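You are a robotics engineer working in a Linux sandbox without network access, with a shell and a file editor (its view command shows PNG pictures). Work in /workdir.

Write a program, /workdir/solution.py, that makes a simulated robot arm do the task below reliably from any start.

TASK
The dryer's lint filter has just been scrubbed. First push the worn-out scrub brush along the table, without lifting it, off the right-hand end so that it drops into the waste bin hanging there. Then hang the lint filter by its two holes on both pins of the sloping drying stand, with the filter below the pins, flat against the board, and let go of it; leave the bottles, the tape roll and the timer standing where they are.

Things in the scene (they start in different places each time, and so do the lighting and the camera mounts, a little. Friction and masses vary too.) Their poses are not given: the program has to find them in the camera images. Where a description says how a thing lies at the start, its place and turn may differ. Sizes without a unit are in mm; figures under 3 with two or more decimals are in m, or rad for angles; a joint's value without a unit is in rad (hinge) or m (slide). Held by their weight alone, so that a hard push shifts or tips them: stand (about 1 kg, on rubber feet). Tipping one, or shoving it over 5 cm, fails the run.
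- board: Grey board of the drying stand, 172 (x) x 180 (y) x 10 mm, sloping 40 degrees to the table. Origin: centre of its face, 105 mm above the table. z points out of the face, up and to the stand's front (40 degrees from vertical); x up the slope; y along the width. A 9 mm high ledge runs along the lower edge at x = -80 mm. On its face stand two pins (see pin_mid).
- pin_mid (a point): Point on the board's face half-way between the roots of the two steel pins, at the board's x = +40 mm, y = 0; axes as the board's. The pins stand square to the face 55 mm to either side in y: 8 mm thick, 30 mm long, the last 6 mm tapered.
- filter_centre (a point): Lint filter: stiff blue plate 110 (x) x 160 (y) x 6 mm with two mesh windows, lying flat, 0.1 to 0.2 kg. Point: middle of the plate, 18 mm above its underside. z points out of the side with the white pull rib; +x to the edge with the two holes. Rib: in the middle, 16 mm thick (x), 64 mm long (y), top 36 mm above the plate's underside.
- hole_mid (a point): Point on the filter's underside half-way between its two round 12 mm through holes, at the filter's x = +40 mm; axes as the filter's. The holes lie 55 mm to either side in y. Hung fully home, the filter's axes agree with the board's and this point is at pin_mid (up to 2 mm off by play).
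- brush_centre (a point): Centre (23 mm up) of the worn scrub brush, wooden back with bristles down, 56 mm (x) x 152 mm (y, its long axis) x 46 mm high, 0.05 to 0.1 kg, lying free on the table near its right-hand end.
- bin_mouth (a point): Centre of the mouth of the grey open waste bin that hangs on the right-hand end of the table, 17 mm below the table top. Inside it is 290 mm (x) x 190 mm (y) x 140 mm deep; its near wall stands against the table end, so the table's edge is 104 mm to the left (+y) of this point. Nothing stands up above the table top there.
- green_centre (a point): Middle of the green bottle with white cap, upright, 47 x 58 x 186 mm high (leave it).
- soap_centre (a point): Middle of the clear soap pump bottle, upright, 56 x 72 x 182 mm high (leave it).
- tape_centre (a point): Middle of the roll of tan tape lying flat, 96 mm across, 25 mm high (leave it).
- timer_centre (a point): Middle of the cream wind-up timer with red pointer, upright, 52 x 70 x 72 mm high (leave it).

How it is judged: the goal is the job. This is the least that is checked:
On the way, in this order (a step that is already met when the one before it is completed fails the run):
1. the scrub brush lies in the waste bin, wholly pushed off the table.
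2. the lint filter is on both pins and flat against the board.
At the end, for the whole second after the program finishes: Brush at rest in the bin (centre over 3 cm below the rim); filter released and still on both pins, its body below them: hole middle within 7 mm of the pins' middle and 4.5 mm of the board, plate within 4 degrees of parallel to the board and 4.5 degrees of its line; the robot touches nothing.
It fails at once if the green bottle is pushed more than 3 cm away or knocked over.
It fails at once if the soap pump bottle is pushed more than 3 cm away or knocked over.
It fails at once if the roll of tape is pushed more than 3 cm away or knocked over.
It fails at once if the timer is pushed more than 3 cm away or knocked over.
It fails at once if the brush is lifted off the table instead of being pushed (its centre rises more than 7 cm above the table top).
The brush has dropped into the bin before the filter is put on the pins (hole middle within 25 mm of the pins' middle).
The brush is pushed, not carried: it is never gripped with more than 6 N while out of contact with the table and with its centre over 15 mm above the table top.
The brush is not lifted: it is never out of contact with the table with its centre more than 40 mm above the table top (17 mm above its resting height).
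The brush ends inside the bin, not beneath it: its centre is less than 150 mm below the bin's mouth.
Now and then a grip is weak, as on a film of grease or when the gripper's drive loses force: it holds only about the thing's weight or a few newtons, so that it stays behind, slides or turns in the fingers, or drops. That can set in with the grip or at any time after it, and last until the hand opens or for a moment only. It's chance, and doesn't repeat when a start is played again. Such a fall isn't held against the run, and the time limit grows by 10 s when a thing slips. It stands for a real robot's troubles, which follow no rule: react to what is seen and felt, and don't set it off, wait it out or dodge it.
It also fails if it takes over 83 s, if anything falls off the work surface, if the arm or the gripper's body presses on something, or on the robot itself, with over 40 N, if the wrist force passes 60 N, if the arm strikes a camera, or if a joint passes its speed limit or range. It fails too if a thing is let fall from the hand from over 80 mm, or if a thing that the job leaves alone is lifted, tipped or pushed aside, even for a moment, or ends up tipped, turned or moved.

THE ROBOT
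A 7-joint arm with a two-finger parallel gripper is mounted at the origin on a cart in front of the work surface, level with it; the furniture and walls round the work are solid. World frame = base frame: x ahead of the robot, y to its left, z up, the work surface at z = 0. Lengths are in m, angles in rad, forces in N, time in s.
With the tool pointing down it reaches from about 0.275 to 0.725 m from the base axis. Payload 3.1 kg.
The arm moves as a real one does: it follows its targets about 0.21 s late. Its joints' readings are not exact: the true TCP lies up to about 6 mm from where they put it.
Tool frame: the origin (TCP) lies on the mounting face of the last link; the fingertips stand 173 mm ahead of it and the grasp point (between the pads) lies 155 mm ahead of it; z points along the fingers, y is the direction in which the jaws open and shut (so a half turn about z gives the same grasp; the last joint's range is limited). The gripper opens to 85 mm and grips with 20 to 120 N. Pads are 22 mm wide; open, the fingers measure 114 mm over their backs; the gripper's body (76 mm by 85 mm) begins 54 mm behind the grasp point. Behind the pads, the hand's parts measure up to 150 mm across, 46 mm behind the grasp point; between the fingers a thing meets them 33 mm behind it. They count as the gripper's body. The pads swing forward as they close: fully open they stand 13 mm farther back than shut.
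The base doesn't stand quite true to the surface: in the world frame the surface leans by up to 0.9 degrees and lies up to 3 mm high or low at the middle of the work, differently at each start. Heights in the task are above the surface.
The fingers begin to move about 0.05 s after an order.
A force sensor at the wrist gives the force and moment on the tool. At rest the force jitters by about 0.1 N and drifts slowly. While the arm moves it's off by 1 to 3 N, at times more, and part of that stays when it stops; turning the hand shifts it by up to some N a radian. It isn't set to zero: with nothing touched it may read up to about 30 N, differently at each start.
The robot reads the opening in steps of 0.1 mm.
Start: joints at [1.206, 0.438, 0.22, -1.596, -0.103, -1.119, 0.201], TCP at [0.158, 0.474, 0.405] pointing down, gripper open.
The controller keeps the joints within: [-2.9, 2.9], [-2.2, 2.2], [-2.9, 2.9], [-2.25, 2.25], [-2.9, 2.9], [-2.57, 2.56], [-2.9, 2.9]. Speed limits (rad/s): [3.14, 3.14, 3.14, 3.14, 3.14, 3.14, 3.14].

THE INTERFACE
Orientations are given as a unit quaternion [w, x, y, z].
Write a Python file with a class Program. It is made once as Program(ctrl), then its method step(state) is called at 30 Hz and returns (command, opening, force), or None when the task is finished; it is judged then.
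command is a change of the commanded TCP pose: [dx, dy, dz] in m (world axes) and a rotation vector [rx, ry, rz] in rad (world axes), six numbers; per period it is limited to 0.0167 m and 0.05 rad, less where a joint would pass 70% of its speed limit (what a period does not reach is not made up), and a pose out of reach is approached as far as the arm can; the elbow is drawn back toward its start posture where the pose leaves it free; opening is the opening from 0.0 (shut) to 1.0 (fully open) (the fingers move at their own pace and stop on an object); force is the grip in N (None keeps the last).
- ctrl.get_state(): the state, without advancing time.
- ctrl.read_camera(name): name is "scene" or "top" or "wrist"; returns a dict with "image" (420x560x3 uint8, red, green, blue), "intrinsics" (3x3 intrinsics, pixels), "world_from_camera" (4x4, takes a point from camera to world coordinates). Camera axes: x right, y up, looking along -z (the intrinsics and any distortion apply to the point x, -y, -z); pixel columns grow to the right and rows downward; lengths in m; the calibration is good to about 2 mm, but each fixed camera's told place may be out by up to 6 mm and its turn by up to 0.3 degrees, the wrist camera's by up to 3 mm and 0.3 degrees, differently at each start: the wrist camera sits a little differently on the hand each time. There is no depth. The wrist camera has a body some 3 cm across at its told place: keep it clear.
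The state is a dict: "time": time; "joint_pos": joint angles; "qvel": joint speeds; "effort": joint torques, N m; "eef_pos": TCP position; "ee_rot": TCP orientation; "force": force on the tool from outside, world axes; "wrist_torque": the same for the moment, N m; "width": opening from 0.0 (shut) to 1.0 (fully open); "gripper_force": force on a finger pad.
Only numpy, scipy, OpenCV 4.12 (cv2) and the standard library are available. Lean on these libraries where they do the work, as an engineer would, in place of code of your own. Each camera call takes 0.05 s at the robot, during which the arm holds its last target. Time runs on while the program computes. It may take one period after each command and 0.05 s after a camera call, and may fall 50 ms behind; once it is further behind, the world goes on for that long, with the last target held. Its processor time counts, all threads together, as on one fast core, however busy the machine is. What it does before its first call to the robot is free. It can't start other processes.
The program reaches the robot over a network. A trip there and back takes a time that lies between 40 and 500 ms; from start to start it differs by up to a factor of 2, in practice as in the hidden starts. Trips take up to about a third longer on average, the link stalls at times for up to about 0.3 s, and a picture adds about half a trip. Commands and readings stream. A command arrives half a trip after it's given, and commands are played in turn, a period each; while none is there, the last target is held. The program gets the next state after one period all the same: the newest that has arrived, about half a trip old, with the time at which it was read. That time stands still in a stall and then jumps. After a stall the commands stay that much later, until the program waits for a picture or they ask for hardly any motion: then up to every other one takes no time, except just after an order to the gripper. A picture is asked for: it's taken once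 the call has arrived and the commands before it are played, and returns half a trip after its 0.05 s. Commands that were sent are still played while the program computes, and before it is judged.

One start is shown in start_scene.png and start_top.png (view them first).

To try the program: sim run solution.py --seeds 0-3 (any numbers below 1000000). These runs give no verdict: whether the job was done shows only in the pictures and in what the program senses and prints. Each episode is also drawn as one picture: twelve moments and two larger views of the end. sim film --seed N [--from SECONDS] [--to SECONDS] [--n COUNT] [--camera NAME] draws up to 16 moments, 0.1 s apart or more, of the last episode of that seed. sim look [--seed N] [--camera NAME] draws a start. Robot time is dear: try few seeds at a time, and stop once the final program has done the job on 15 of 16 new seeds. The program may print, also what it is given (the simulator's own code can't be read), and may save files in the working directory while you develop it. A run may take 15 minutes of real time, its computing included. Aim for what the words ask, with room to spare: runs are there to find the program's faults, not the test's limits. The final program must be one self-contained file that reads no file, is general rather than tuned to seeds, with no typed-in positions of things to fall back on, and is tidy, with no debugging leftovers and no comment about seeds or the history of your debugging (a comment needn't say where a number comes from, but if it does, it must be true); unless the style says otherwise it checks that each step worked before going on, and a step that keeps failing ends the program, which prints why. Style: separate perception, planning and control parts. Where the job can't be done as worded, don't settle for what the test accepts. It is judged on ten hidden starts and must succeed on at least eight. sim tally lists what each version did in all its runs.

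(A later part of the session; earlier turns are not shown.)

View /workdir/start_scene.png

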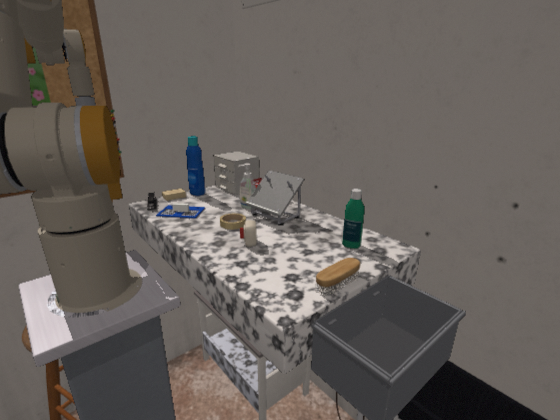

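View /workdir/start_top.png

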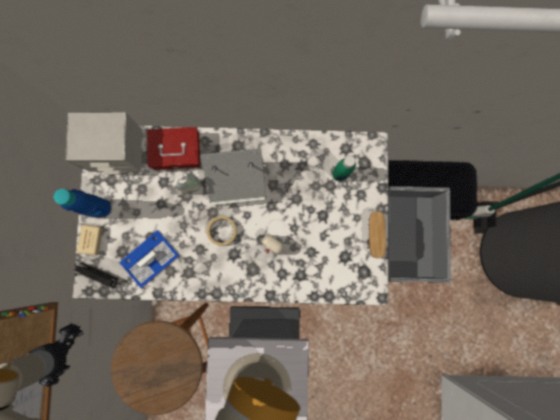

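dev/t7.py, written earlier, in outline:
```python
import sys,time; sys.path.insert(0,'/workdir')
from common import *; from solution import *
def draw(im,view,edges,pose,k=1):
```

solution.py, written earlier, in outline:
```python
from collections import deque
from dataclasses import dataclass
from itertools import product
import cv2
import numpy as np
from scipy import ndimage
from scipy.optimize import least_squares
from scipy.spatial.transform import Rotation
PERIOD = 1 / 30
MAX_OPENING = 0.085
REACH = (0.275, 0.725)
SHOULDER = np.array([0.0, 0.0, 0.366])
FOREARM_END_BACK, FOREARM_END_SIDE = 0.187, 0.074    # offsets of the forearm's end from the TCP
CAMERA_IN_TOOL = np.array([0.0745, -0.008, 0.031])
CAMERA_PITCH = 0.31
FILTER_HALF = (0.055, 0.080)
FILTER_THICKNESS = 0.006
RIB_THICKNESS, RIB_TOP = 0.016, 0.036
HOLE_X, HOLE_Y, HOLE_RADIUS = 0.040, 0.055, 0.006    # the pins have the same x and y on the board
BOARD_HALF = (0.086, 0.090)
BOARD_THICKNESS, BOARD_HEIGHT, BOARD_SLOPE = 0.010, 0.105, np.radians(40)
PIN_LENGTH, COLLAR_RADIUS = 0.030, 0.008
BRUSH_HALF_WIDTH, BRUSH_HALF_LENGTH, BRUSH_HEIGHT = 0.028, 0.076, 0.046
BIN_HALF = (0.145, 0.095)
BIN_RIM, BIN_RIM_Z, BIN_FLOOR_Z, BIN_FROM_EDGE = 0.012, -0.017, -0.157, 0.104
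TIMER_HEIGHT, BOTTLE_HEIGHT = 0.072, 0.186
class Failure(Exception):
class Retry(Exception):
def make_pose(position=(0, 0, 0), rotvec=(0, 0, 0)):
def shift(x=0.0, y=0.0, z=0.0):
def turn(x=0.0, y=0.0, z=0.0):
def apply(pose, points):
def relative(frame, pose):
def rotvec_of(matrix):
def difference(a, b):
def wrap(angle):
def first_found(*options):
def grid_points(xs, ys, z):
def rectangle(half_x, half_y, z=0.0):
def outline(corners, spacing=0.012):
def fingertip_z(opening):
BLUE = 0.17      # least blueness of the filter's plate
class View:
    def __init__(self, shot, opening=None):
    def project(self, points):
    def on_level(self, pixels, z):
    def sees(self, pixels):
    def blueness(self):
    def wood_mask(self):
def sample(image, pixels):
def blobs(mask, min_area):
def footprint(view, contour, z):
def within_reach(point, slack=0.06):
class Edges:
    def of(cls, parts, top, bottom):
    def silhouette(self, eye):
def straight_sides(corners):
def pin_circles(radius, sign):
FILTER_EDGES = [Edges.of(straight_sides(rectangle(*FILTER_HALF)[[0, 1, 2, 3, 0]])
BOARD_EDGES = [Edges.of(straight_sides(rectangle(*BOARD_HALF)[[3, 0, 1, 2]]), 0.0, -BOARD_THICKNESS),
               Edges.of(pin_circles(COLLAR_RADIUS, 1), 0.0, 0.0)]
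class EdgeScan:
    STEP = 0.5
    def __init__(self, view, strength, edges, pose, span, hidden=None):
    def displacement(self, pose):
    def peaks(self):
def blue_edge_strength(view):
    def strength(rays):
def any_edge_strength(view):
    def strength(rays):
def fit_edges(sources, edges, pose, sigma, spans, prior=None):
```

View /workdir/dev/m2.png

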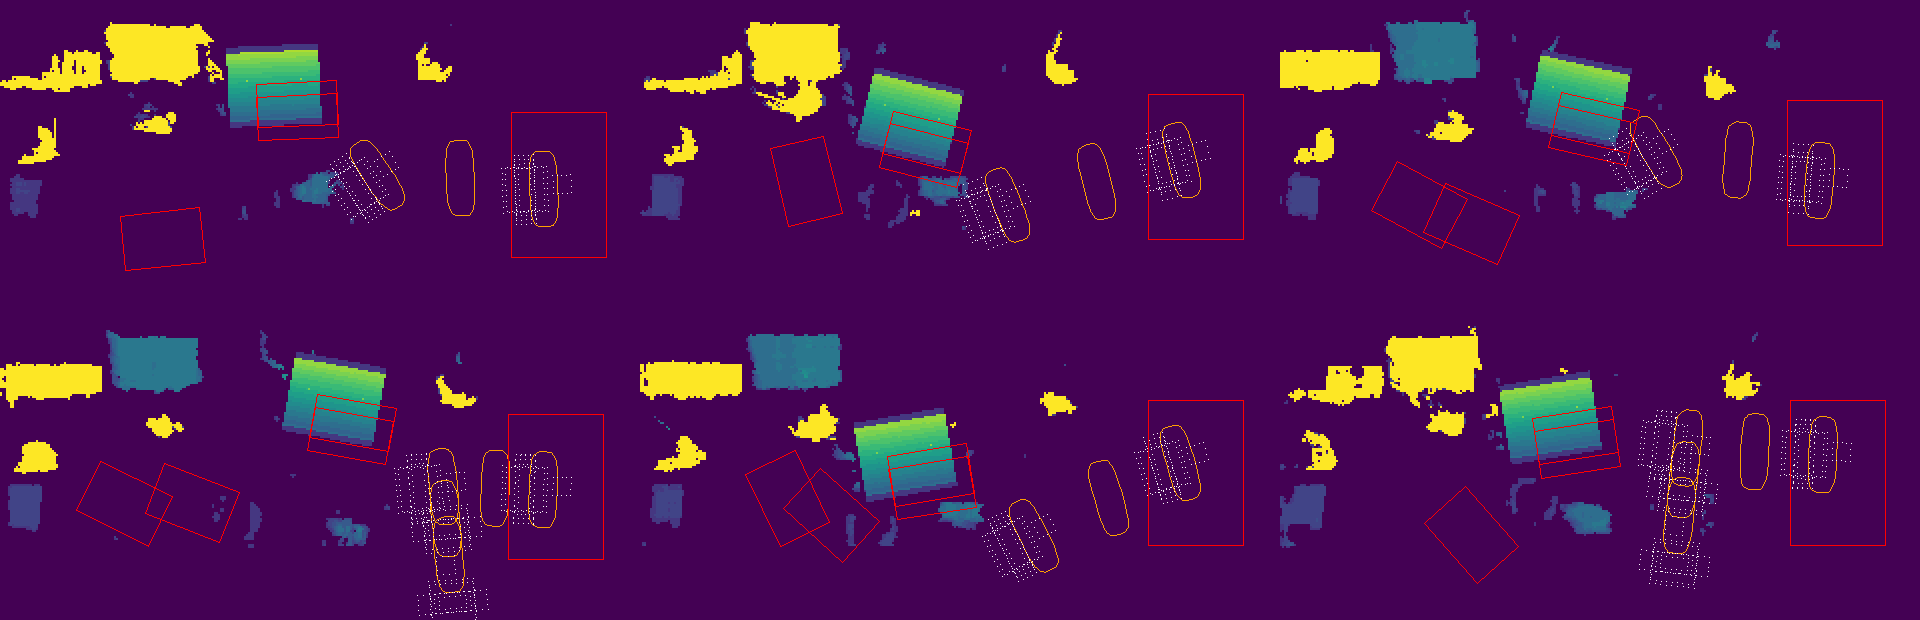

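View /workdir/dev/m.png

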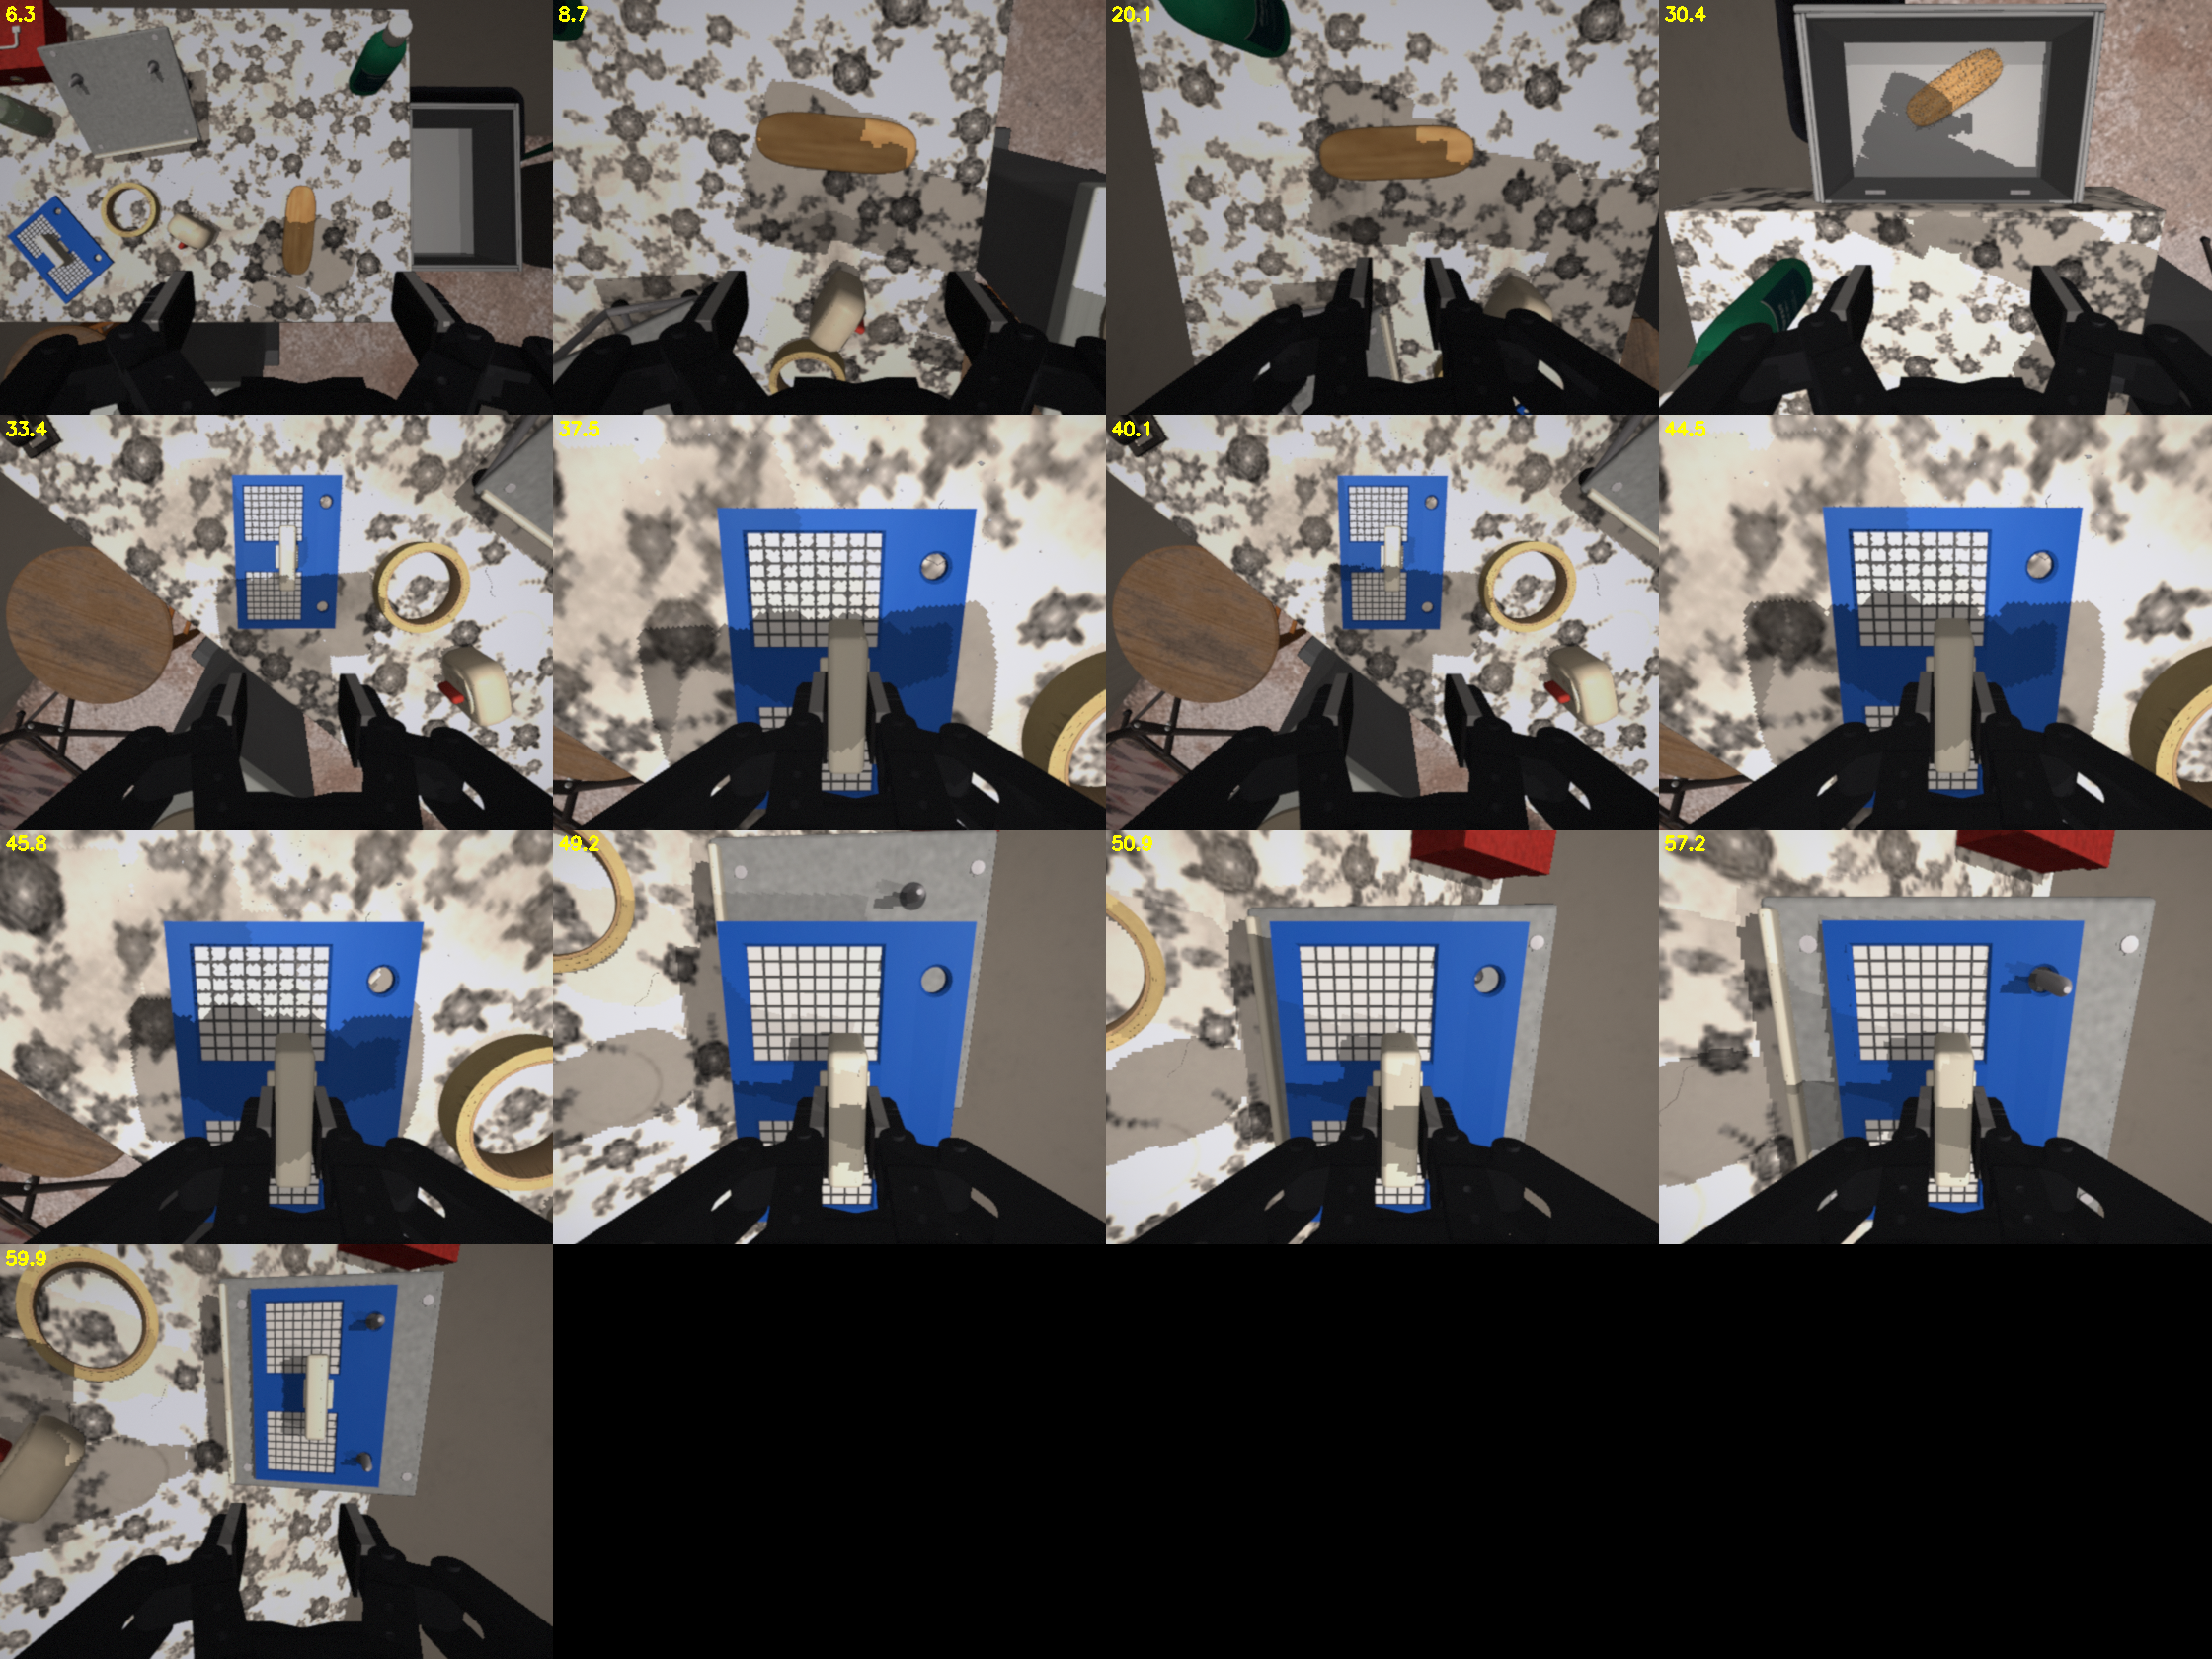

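```bash
cd /workdir/dev; export OMP_NUM_THREADS=1 OPENBLAS_NUM_THREADS=1; cat > t10.py <<'E'
from t7 import *
ims=[]
for d in load(sys.argv[1]):
    V=[View(p,.085) for p in d['pics'][1:5]]
    for a,b in (V[:2],V[2:]):
        c=stereo_cloud(a,b);c=c[c[:,2]>.017];u=np.rint(a.project(c)).astype(int);im=a.image.astype(np.uint8)//2+60
        k=(u[:,0]>=0)&(u[:,0]<560)&(u[:,1]>=0)&(u[:,1]<420)
        im[u[k,1],u[k,0]]=cv2.applyColorMap(np.clip((c[k,2]+.02)/.22*255,0,255).astype(np.uint8),cv2.COLORMAP_TURBO)[:,0,::-1]
        ims.append(im[:300])
grid(ims,4)
E
python3 t10.py 'r[12]_*'
cat > t11.py <<'E'
from t7 import *
import solution as S
def hand(st): return make_pose(st['eef_pos'],Rotation.from_quat(st['ee_rot'],scalar_first=True).as_rotvec())
def f(T): return '%s %s'%(np.round(T[:3,3]*1000,1),np.round(np.degrees(rotvec_of(T)),2))
ims=[]
for d in load(sys.argv[1]):
    if 'done' not in d['msgs'][-1][1]: continue
    P=d['pics'][-4:];V=[View(p,p['st']['width']*.085) for p in P];B=d['board']
    V0=[View(p,.085) for p in d['pics'][1:5]];B0=find_board(np.vstack([stereo_cloud(*V0[:2]),stereo_cloud(*V0[2:])]),V0+[View(d['pics'][0])])
    H=[hand(p['st']) for p in P];side=1 if H[0][1,0]>0 else -1
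    F=[track_filter(v,h@np.linalg.inv(hand_on_rib(side))) for v,h in zip(V[:3],H)]+[find_filter(V[3])]
    BA=refine_board([(V[0],F[0])],B0);BB=refine_board(list(zip(V[:2],F[:2])),BA)
    print('---- mount',f(relative(H[3],V[3].pose)));print('survey',f(relative(BB,B0)),'| A',f(relative(BB,BA)))
    print('held',*[f(relative(h,x)@hand_on_rib(side)) for h,x in zip(H,F[:3])],sep='\n   ')
    for i in (2,3):
        Bi=refine_board([(V[i],F[i])],BB);print('view',i,'board',f(relative(BB,Bi)),'filter on AB',f(relative(BB,F[i])),'on own',f(relative(Bi,F[i])))
    ims+=[ortho(V[0],BB@shift(.045,.045*side),(.05,.05)),ortho(V[2],F[2]@shift(.045,.045*side),(.05,.05),z=.006),ortho(V[3],F[3],z=.006,s=.0005),ortho(V[3],Bi,s=.0005)]
grid([i[:400,:400] for i in ims],4,'m2.png')
E
python3 t11.py 'r[12]_*'
```

View /workdir/dev/m.png

View /workdir/dev/m2.png

```text
---- mount [74.5 -8.1 30.4] [-13.44 -13.46  89.29]
survey [1.9 3.7 4.6] [ 0.1  -0.08  0.43] | A [ 1.7  1.2 -4.9] [ 0.08 -0.04  0.02]
held
   [-1.7 -0.6 -2. ] [-0.08  0.2  -0.04]
   [-1.2 -1.8 -1.1] [-0.05  0.05 -0.05]
   [-2.4 -1.8 -1. ] [-0.05  0.48 -0.  ]
view 2 board [0.6 0.  0.3] [-0.06  0.01 -0.12] filter on AB [ 1.5  0.  -0.1] [ 0.42 -0.   -0.06] on own [ 0.9 -0.  -0.4] [ 0.48 -0.01  0.06]
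view 3 board [0. 0. 0.] [-0.08  0.05 -0.  ] filter on AB [-1.2  0.3  0. ] [ 0.58 -0.04  0.24] on own [-1.2  0.3  0. ] [ 0.66 -0.09  0.24]
---- mount [74.3 -8.2 30.3] [-13.43 -13.52  89.33]
survey [-4.7  2.7  8.7] [ 0.07 -0.21  0.2 ] | A [ 0.1  0.  -0.1] [ 0.05 -0.14 -0.02]
held
   [-1.3 -1.6 -0.6] [-0.07  0.32  0.12]
   [-0.6 -1.9 -0.6] [-0.07  0.19  0.09]
   [-1.3 -1.5 -0.8] [-0.08  0.37  0.13]
view 2 board [ 1.3 -0.1  0.8] [-0.03  0.   -0.15] filter on AB [ 0.8 -1.2  2.1] [0.02 0.15 0.19] on own [-0.5 -1.1  1.3] [0.05 0.15 0.34]
view 3 board [ 1.4 -0.2  0.4] [-0.02  0.01 -0.01] filter on AB [-0.2 -0.1  2.2] [0.13 0.04 0.05] on own [-1.6  0.1  1.8] [0.16 0.02 0.06]
---- mount [73.9 -9.  30.2] [-13.32 -13.57  89.19]
survey [0.4 7.1 3. ] [ 0.02 -0.08  0.03] | A [ 0.8  0.6 -2.4] [ 0.01 -0.05  0.07]
held
   [-0.8 -1.6 -1.5] [-0.08  0.46 -0.14]
   [-0.6 -2.6 -0.9] [-0.07  0.34 -0.14]
   [-2.2 -3.3 -0.9] [-0.03  0.88 -0.27]
view 2 board [ 1.2 -0.2  0.7] [-0.09  0.02 -0.44] filter on AB [ 2.5 -0.4  0.6] [ 0.49 -0.12  0.1 ] on own [ 1.3 -0.3 -0. ] [ 0.58 -0.14  0.54]
view 3 board [ 2.2  0.3 -2.3] [-0.07  0.07 -0.26] filter on AB [ 0.1 -0.2  0.6] [ 0.53  0.28 -0.01] on own [-2.  -0.5  3. ] [0.6  0.21 0.25]
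---- mount [73.9 -8.5 29.9] [-13.26 -13.59  89.21]
survey [2.8 1.8 0.7] [-0.1  -0.16  0.5 ] | A [ 1.   1.3 -4.7] [-0.1  -0.14 -0.16]
held
   [ 0.  -0.7 -0.3] [-0.08  0.37  0.05]
   [-0.5 -0.6 -0.8] [-0.08  0.43 -0.02]
   [-2.6 -1.1 -1.2] [-0.08  1.23 -0.09]
view 2 board [-0.4 -0.1 -0.2] [ 0.06 -0.02  0.  ] filter on AB [0.7 0.4 9.5] [ 0.79 12.64 -0.05] on own [1.1 0.5 9.6] [ 0.72 12.66 -0.06]
view 3 board [ 1.1  1.4 -4.5] [ 0.02  0.1  -0.03] filter on AB [-0.9  1.1 -1.6] [0.9  1.02 0.12] on own [-2.  -0.3  2.9] [0.88 0.92 0.15]
---- mount [73.7 -8.5 30. ] [-13.28 -13.58  89.14]
survey [3.1 3.8 3.4] [-0.19 -0.14  0.06] | A [ 1.3  1.1 -4.1] [-0.13 -0.12 -0.16]
held
   [-0.6 -1.8 -0.8] [-0.1   0.1   0.16]
   [-0.9 -1.9 -1.3] [-0.09  0.1   0.11]
   [-3.1 -3.1 -1.5] [-0.06  1.1   0.03]
view 2 board [-0.1 -0.2 -0.1] [ 0.03 -0.   -0.42] filter on AB [-0.2  0.  -0.7] [0.86 0.38 0.05] on own [-0.   0.2 -0.6] [0.83 0.38 0.47]
view 3 board [-0.1 -1.   5.6] [ 0.   0.  -0.2] filter on AB [ 0.4  0.9 -0.8] [0.9  0.62 0.05] on own [ 0.4  1.9 -6.4] [0.89 0.62 0.25]
```

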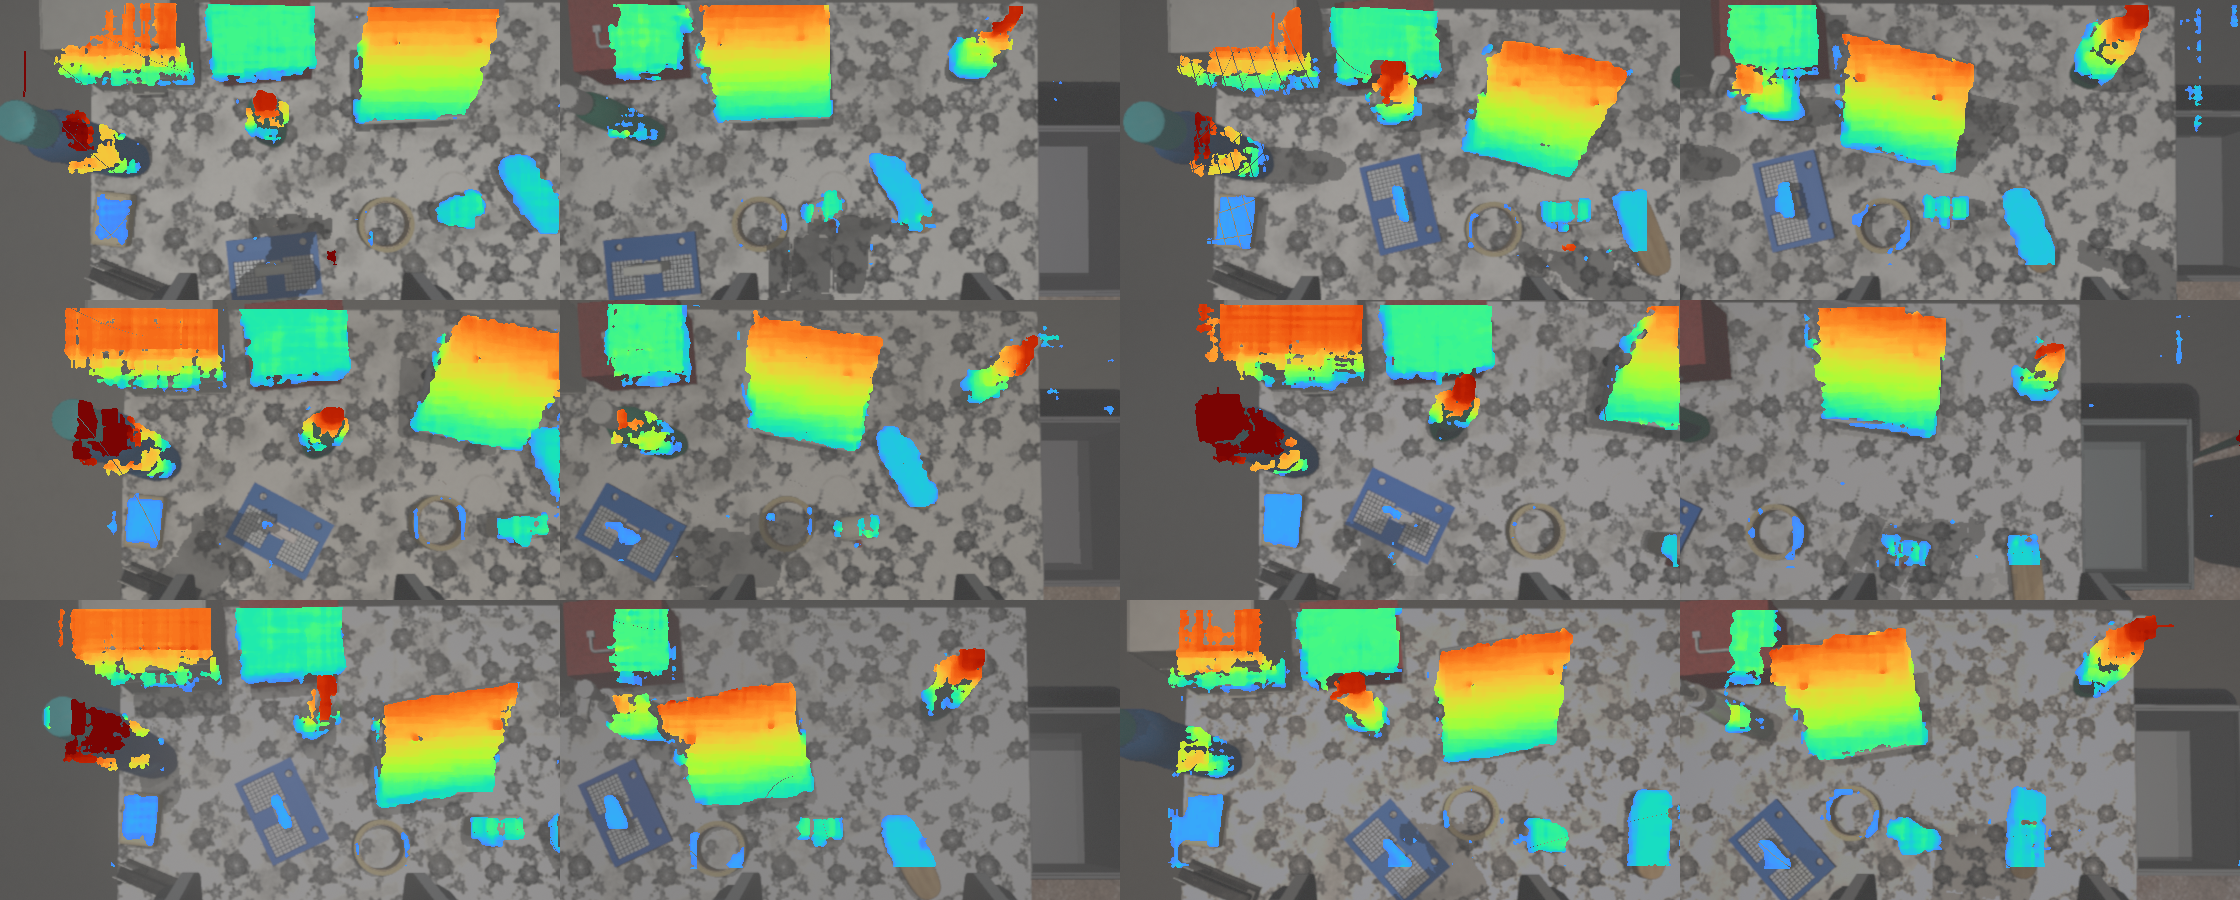

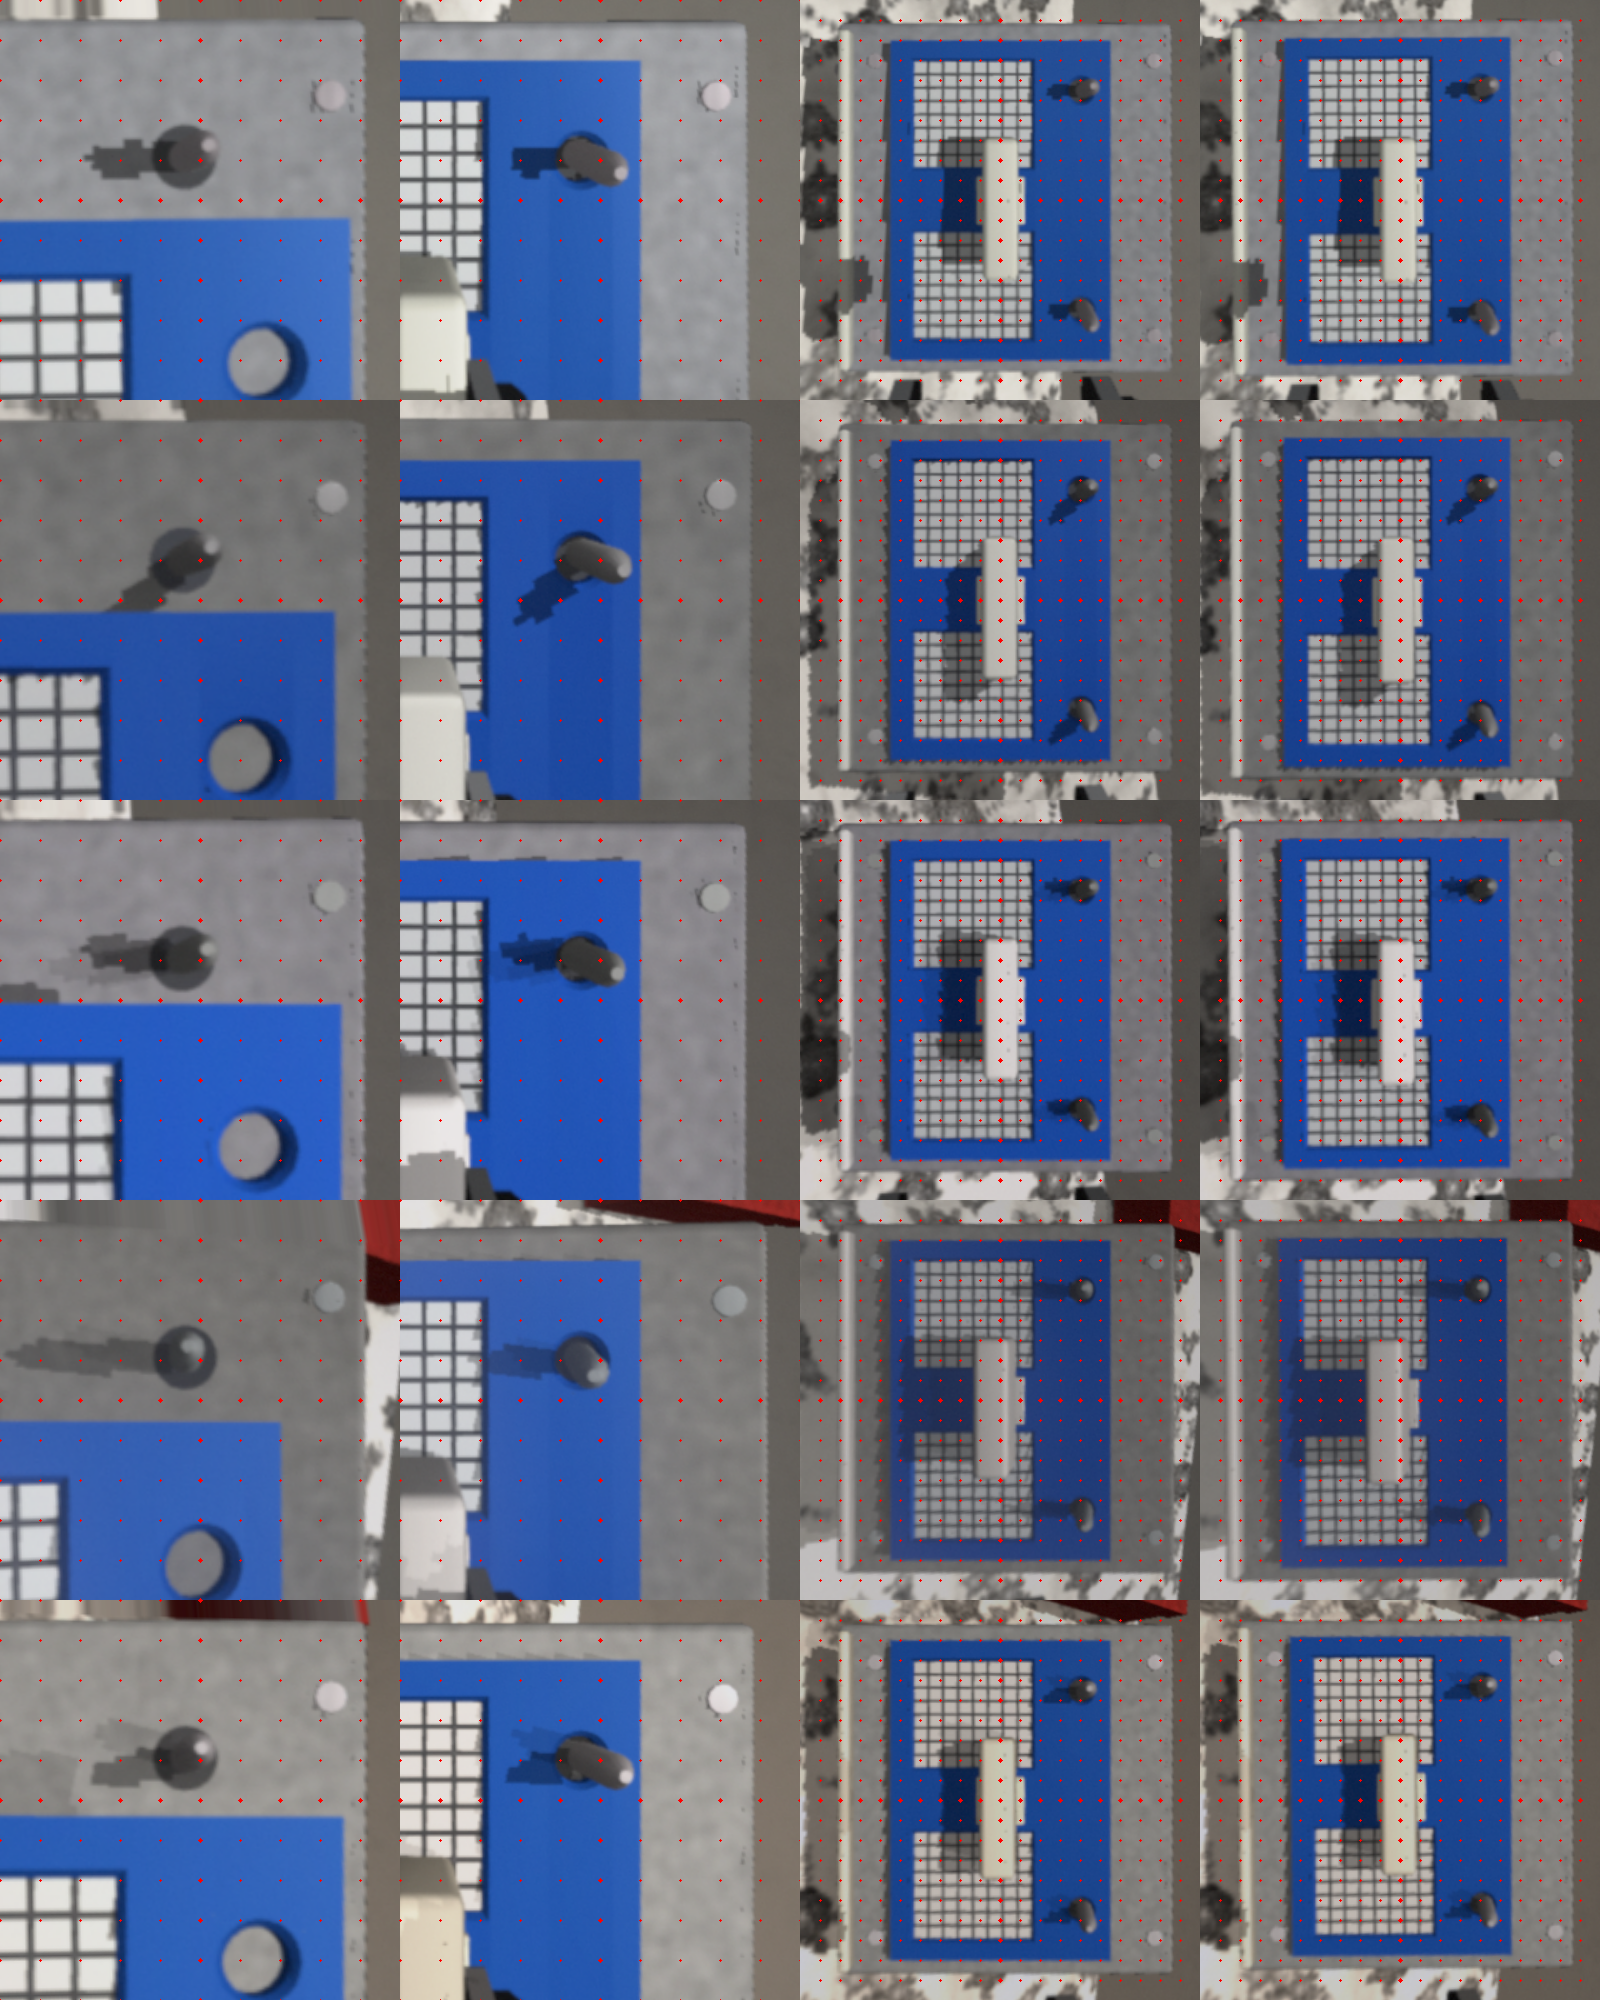

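```bash
cd /workdir/dev; export OMP_NUM_THREADS=1 OPENBLAS_NUM_THREADS=1; cat > t12.py <<'E'
from t7 import *
import solution as S
def hand(st): return make_pose(st['eef_pos'],Rotation.from_quat(st['ee_rot'],scalar_first=True).as_rotvec())
def f(T): return '%s'%(np.round(T[:3,3]*1000,1))
for d in load('r2_*')[1:3]:
    for p in d['pics'][1:]:
        if p['name']=='wrist':
            t=p['st']['time'];L=[l[0] for l in d['log']];i=np.searchsorted([s['time'] for s in L],t+1e-3);j=min(i,len(L)-1)
            print(t,f(relative(hand(p['st']),View(p).pose)),L[j]['time'],f(relative(hand(L[j]),View(p).pose)))
for c in (0,.001,.002,.003):
  S.BOARD_EDGES[0].top=-c;print('bevel',c)
  for d in load('r[12]_*'):
    if 'done' not in d['msgs'][-1][1]: continue
    P=d['pics'][-4:];V=[View(p,p['st']['width']*.085) for p in P];B=d['board']
    H=[hand(p['st']) for p in P];side=1 if H[0][1,0]>0 else -1
    F=[track_filter(v,h@np.linalg.inv(hand_on_rib(side))) for v,h in zip(V[:3],H)]+[find_filter(V[3])]
    BB=refine_board(list(zip(V[:2],F[:2])),B);BA=refine_board([(V[0],F[0])],BB);B3=refine_board([(V[3],F[3])],BB)
    print('  A',f(relative(BB,BA)),'chk',f(relative(BB,B3)),'hung',f(relative(BB,F[3])),'seat',np.round(1000*seating(BB,F[2])[1],1))
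d=load('r2_218636932*')[0];V=[View(p,.085) for p in d['pics'][1:6]];top=View(d['pics'][0])
m=find_bin(top);e=m[1]+.104;c=np.vstack([stereo_cloud(*V[:2]),stereo_cloud(*V[2:4])]);B=find_board(c,V[:4]+[top]);b0=find_brush(V[3],e);b=find_brush(V[4],e);print(b0,b)
ob=Obstacles(c,B,b0,find_filter(V[0]),e)
for op in (0.0,.016,.03):
  for off in (-.008,0,.008):
    s=Stroke(push_path(b,b[2]-np.pi/2,.056,op),op,offset=off);r=s.hand_path()[0];pts=apply(upright_hand(r[0],r[1],.018,r[2],op),hand_points(op))
    print(op,off,{round(z,3):round(float(ob.clearance(pts[abs(pts[:,2]-z)<1e-4])),3) for z in np.unique(pts[:,2].round(5)).tolist()},s.clearance(ob))
grid([cv2.resize(d['pics'][5]['image'],None,fx=2,fy=2)],1)
E
python3 t12.py
```

View /workdir/dev/m.png

```text
1.9167 [76.1 -9.3 31.3] 2.25 [74.5 -8.6 31.3]
3.15 [74.2 -8.7 30.7] 3.3583 [75.  -8.  30.5]
5.2917 [76.4 -8.6 31.8] 5.5 [73.2 -8.5 30.5]
6.3667 [76.1 -8.  31.4] 6.825 [75.4 -9.4 31.2]
8.675 [74.1 -8.1 33.1] 8.9917 [74.1 -9.3 28.5]
19.05 [ 71.9 -12.4  32.8] 19.475 [74.4 -9.4 29.8]
27.675 [75.1 -8.4 30.3] 27.9917 [74.4 -8.1 29.7]
30.9417 [74.9 -8.7 30.7] 31.15 [74.4 -7.8 30.4]
34.9167 [74.6 -8.2 30.6] 35.125 [74.6 -8.2 30.6]
36.0583 [74.7 -8.1 30.2] 36.2583 [74.9 -8.9 31. ]
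40.5667 [74.6 -7.3 29.8] 40.8 [74.6 -8.7 31. ]
41.8667 [74.6 -8.  30.6] 42.025 [74.7 -8.3 30.5]
46.4667 [74.5 -8.9 30.6] 46.8833 [74.5 -7.9 30.6]
49.125 [73.9 -9.  30.2] 49.125 [73.9 -9.  30.2]
1.95 [75.9 -8.  29.5] 2.225 [73.7 -8.3 31.6]
3.15 [74.1 -8.7 30.8] 3.425 [74.8 -8.2 30.5]
4.9917 [76.2 -8.4 31.7] 5.275 [73.4 -7.9 29.8]
6.1667 [76.4 -7.8 31.6] 6.7083 [75.1 -8.9 31.1]
8.5917 [74.9 -7.7 32.9] 8.875 [74.3 -8.5 28.6]
19.9833 [73.3 -9.7 32.6] 20.2833 [75.2 -7.2 30.3]
23.075 [75.1 -9.9 30.9] 23.4167 [74.6 -7.5 30.4]
27.45 [74.4 -8.2 30.9] 27.825 [74.6 -8.2 30.5]
30.225 [74.2 -8.5 30.5] 30.5 [74.8 -8.1 30.6]
34.2833 [74.6 -8.3 30.4] 34.5583 [74.6 -8.1 30.6]
35.5417 [74.7 -7.7 30. ] 35.7917 [74.5 -8.3 30.9]
39.45 [74.8 -8.  31.2] 39.85 [74.6 -8.4 30.4]
41.0583 [74.7 -8.  30.7] 41.3583 [74.4 -8.4 30.5]
48.3167 [74.7 -8.5 30.5] 48.65 [74.6 -8.2 30.6]
50.9833 [73.9 -8.5 29.9] 50.9833 [73.9 -8.5 29.9]
bevel 0
  A [ 1.9  1.3 -4.9] chk [ 0. -0.  0.] hung [-1.   0.4 -0.4] seat -0.5
  A [0.2 0.  0. ] chk [ 1.3 -0.2  0.4] hung [-0.2 -0.1  2. ] seat 2.0
  A [ 0.7  0.6 -2.2] chk [ 2.1  0.2 -2.3] hung [ 0.  -0.2  0.7] seat 0.9
  A [ 0.9  1.2 -4.1] chk [ 0.9  1.3 -3.9] hung [-1.1  1.1 -1. ] seat 1.5
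  A [ 1.3  1.  -3.8] chk [ 2.1  0.7 -3.4] hung [ 0.2  0.9 -0.4] seat -0.5
bevel 0.001
  A [ 1.2  0.9 -3.5] chk [-0.1 -0.  -0. ] hung [-1.6  0.2 -0.5] seat -0.6
  A [ 0.1 -0.1  0.3] chk [ 1.4 -0.2  0.4] hung [-0.2 -0.1  0.9] seat 0.8
  A [ 0.5  0.5 -1.6] chk [ 2.2  0.2 -2.4] hung [ 0.1 -0.2 -0.4] seat -0.2
  A [ 0.8  1.  -3.5] chk [ 0.8  1.2 -3.4] hung [-1.2  1.  -1.6] seat 1.0
  A [ 1.   0.8 -3. ] chk [ 2.   0.6 -3.1] hung [ 0.1  0.8 -1.1] seat -1.1
bevel 0.002
  A [ 0.9  0.7 -2.8] chk [-0.2 -0.  -0.1] hung [-1.6  0.2 -1.4] seat -1.4
  A [-0.1 -0.2  0.7] chk [ 1.4 -0.2  0.4] hung [-0.1 -0.  -0.2] seat -0.3
  A [ 0.4  0.4 -1.4] chk [ 2.3  0.3 -2.7] hung [ 0.2 -0.2 -1.7] seat -1.6
  A [ 0.9  1.  -3.9] chk [ 0.9  1.3 -4. ] hung [-1.1  1.1 -3.1] seat -0.5
  A [ 0.9  0.8 -2.7] chk [ 2.   0.6 -3.1] hung [ 0.1  0.8 -2.2] seat -2.2
bevel 0.003
  A [ 0.7  0.6 -2.3] chk [-0.2 -0.  -0.1] hung [-1.6  0.2 -2.5] seat -2.5
  A [-0.3 -0.3  1.1] chk [ 1.4 -0.2  0.4] hung [-0.  -0.  -1.3] seat -1.4
  A [ 0.3  0.3 -1.1] chk [ 2.4  0.4 -3. ] hung [ 0.3 -0.1 -3. ] seat -2.9
  A [ 0.4  0.7 -1.9] chk [ 0.5  1.1 -2.1] hung [-1.5  0.8 -2.3] seat 0.3
  A [ 0.5  0.5 -1.5] chk [ 1.7  0.5 -2.3] hung [-0.2  0.7 -2.4] seat -2.4
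[ 0.535 -0.154  0.525] [ 0.542 -0.157  0.512]
0.0 -0.008 {0.018: 0.034, 0.054: 0.024, 0.064: 0.018, 0.09: 0.024, 0.093: 0.015, 0.142: 0.06, 0.191: 0.06} 0.0
0.0 0 {0.018: 0.034, 0.054: 0.031, 0.064: 0.023, 0.09: 0.026, 0.093: 0.009, 0.142: 0.06, 0.191: 0.06} 0.0
0.0 0.008 {0.018: 0.026, 0.054: 0.023, 0.064: 0.014, 0.09: 0.022, 0.093: 0.008, 0.142: 0.06, 0.191: 0.06} 0.0
0.016 -0.008 {0.018: 0.026, 0.054: 0.017, 0.064: 0.014, 0.09: 0.024, 0.093: 0.015, 0.142: 0.06, 0.191: 0.06} 0.0
0.016 0 {0.018: 0.026, 0.054: 0.023, 0.064: 0.014, 0.09: 0.026, 0.093: 0.009, 0.142: 0.06, 0.191: 0.06} 0.0
0.016 0.008 {0.018: 0.018, 0.054: 0.014, 0.064: 0.006, 0.09: 0.022, 0.093: 0.008, 0.142: 0.06, 0.191: 0.06} 0.0
0.03 -0.008 {0.018: 0.021, 0.054: 0.013, 0.064: 0.011, 0.089: 0.024, 0.093: 0.015, 0.141: 0.06, 0.19: 0.06} 0.0
0.03 0 {0.018: 0.022, 0.054: 0.014, 0.064: 0.006, 0.089: 0.026, 0.093: 0.009, 0.141: 0.06, 0.19: 0.06} 0.0
0.03 0.008 {0.018: 0.017, 0.054: 0.009, 0.064: 0.0, 0.089: 0.022, 0.093: 0.008, 0.141: 0.06, 0.19: 0.06} 0.0
```

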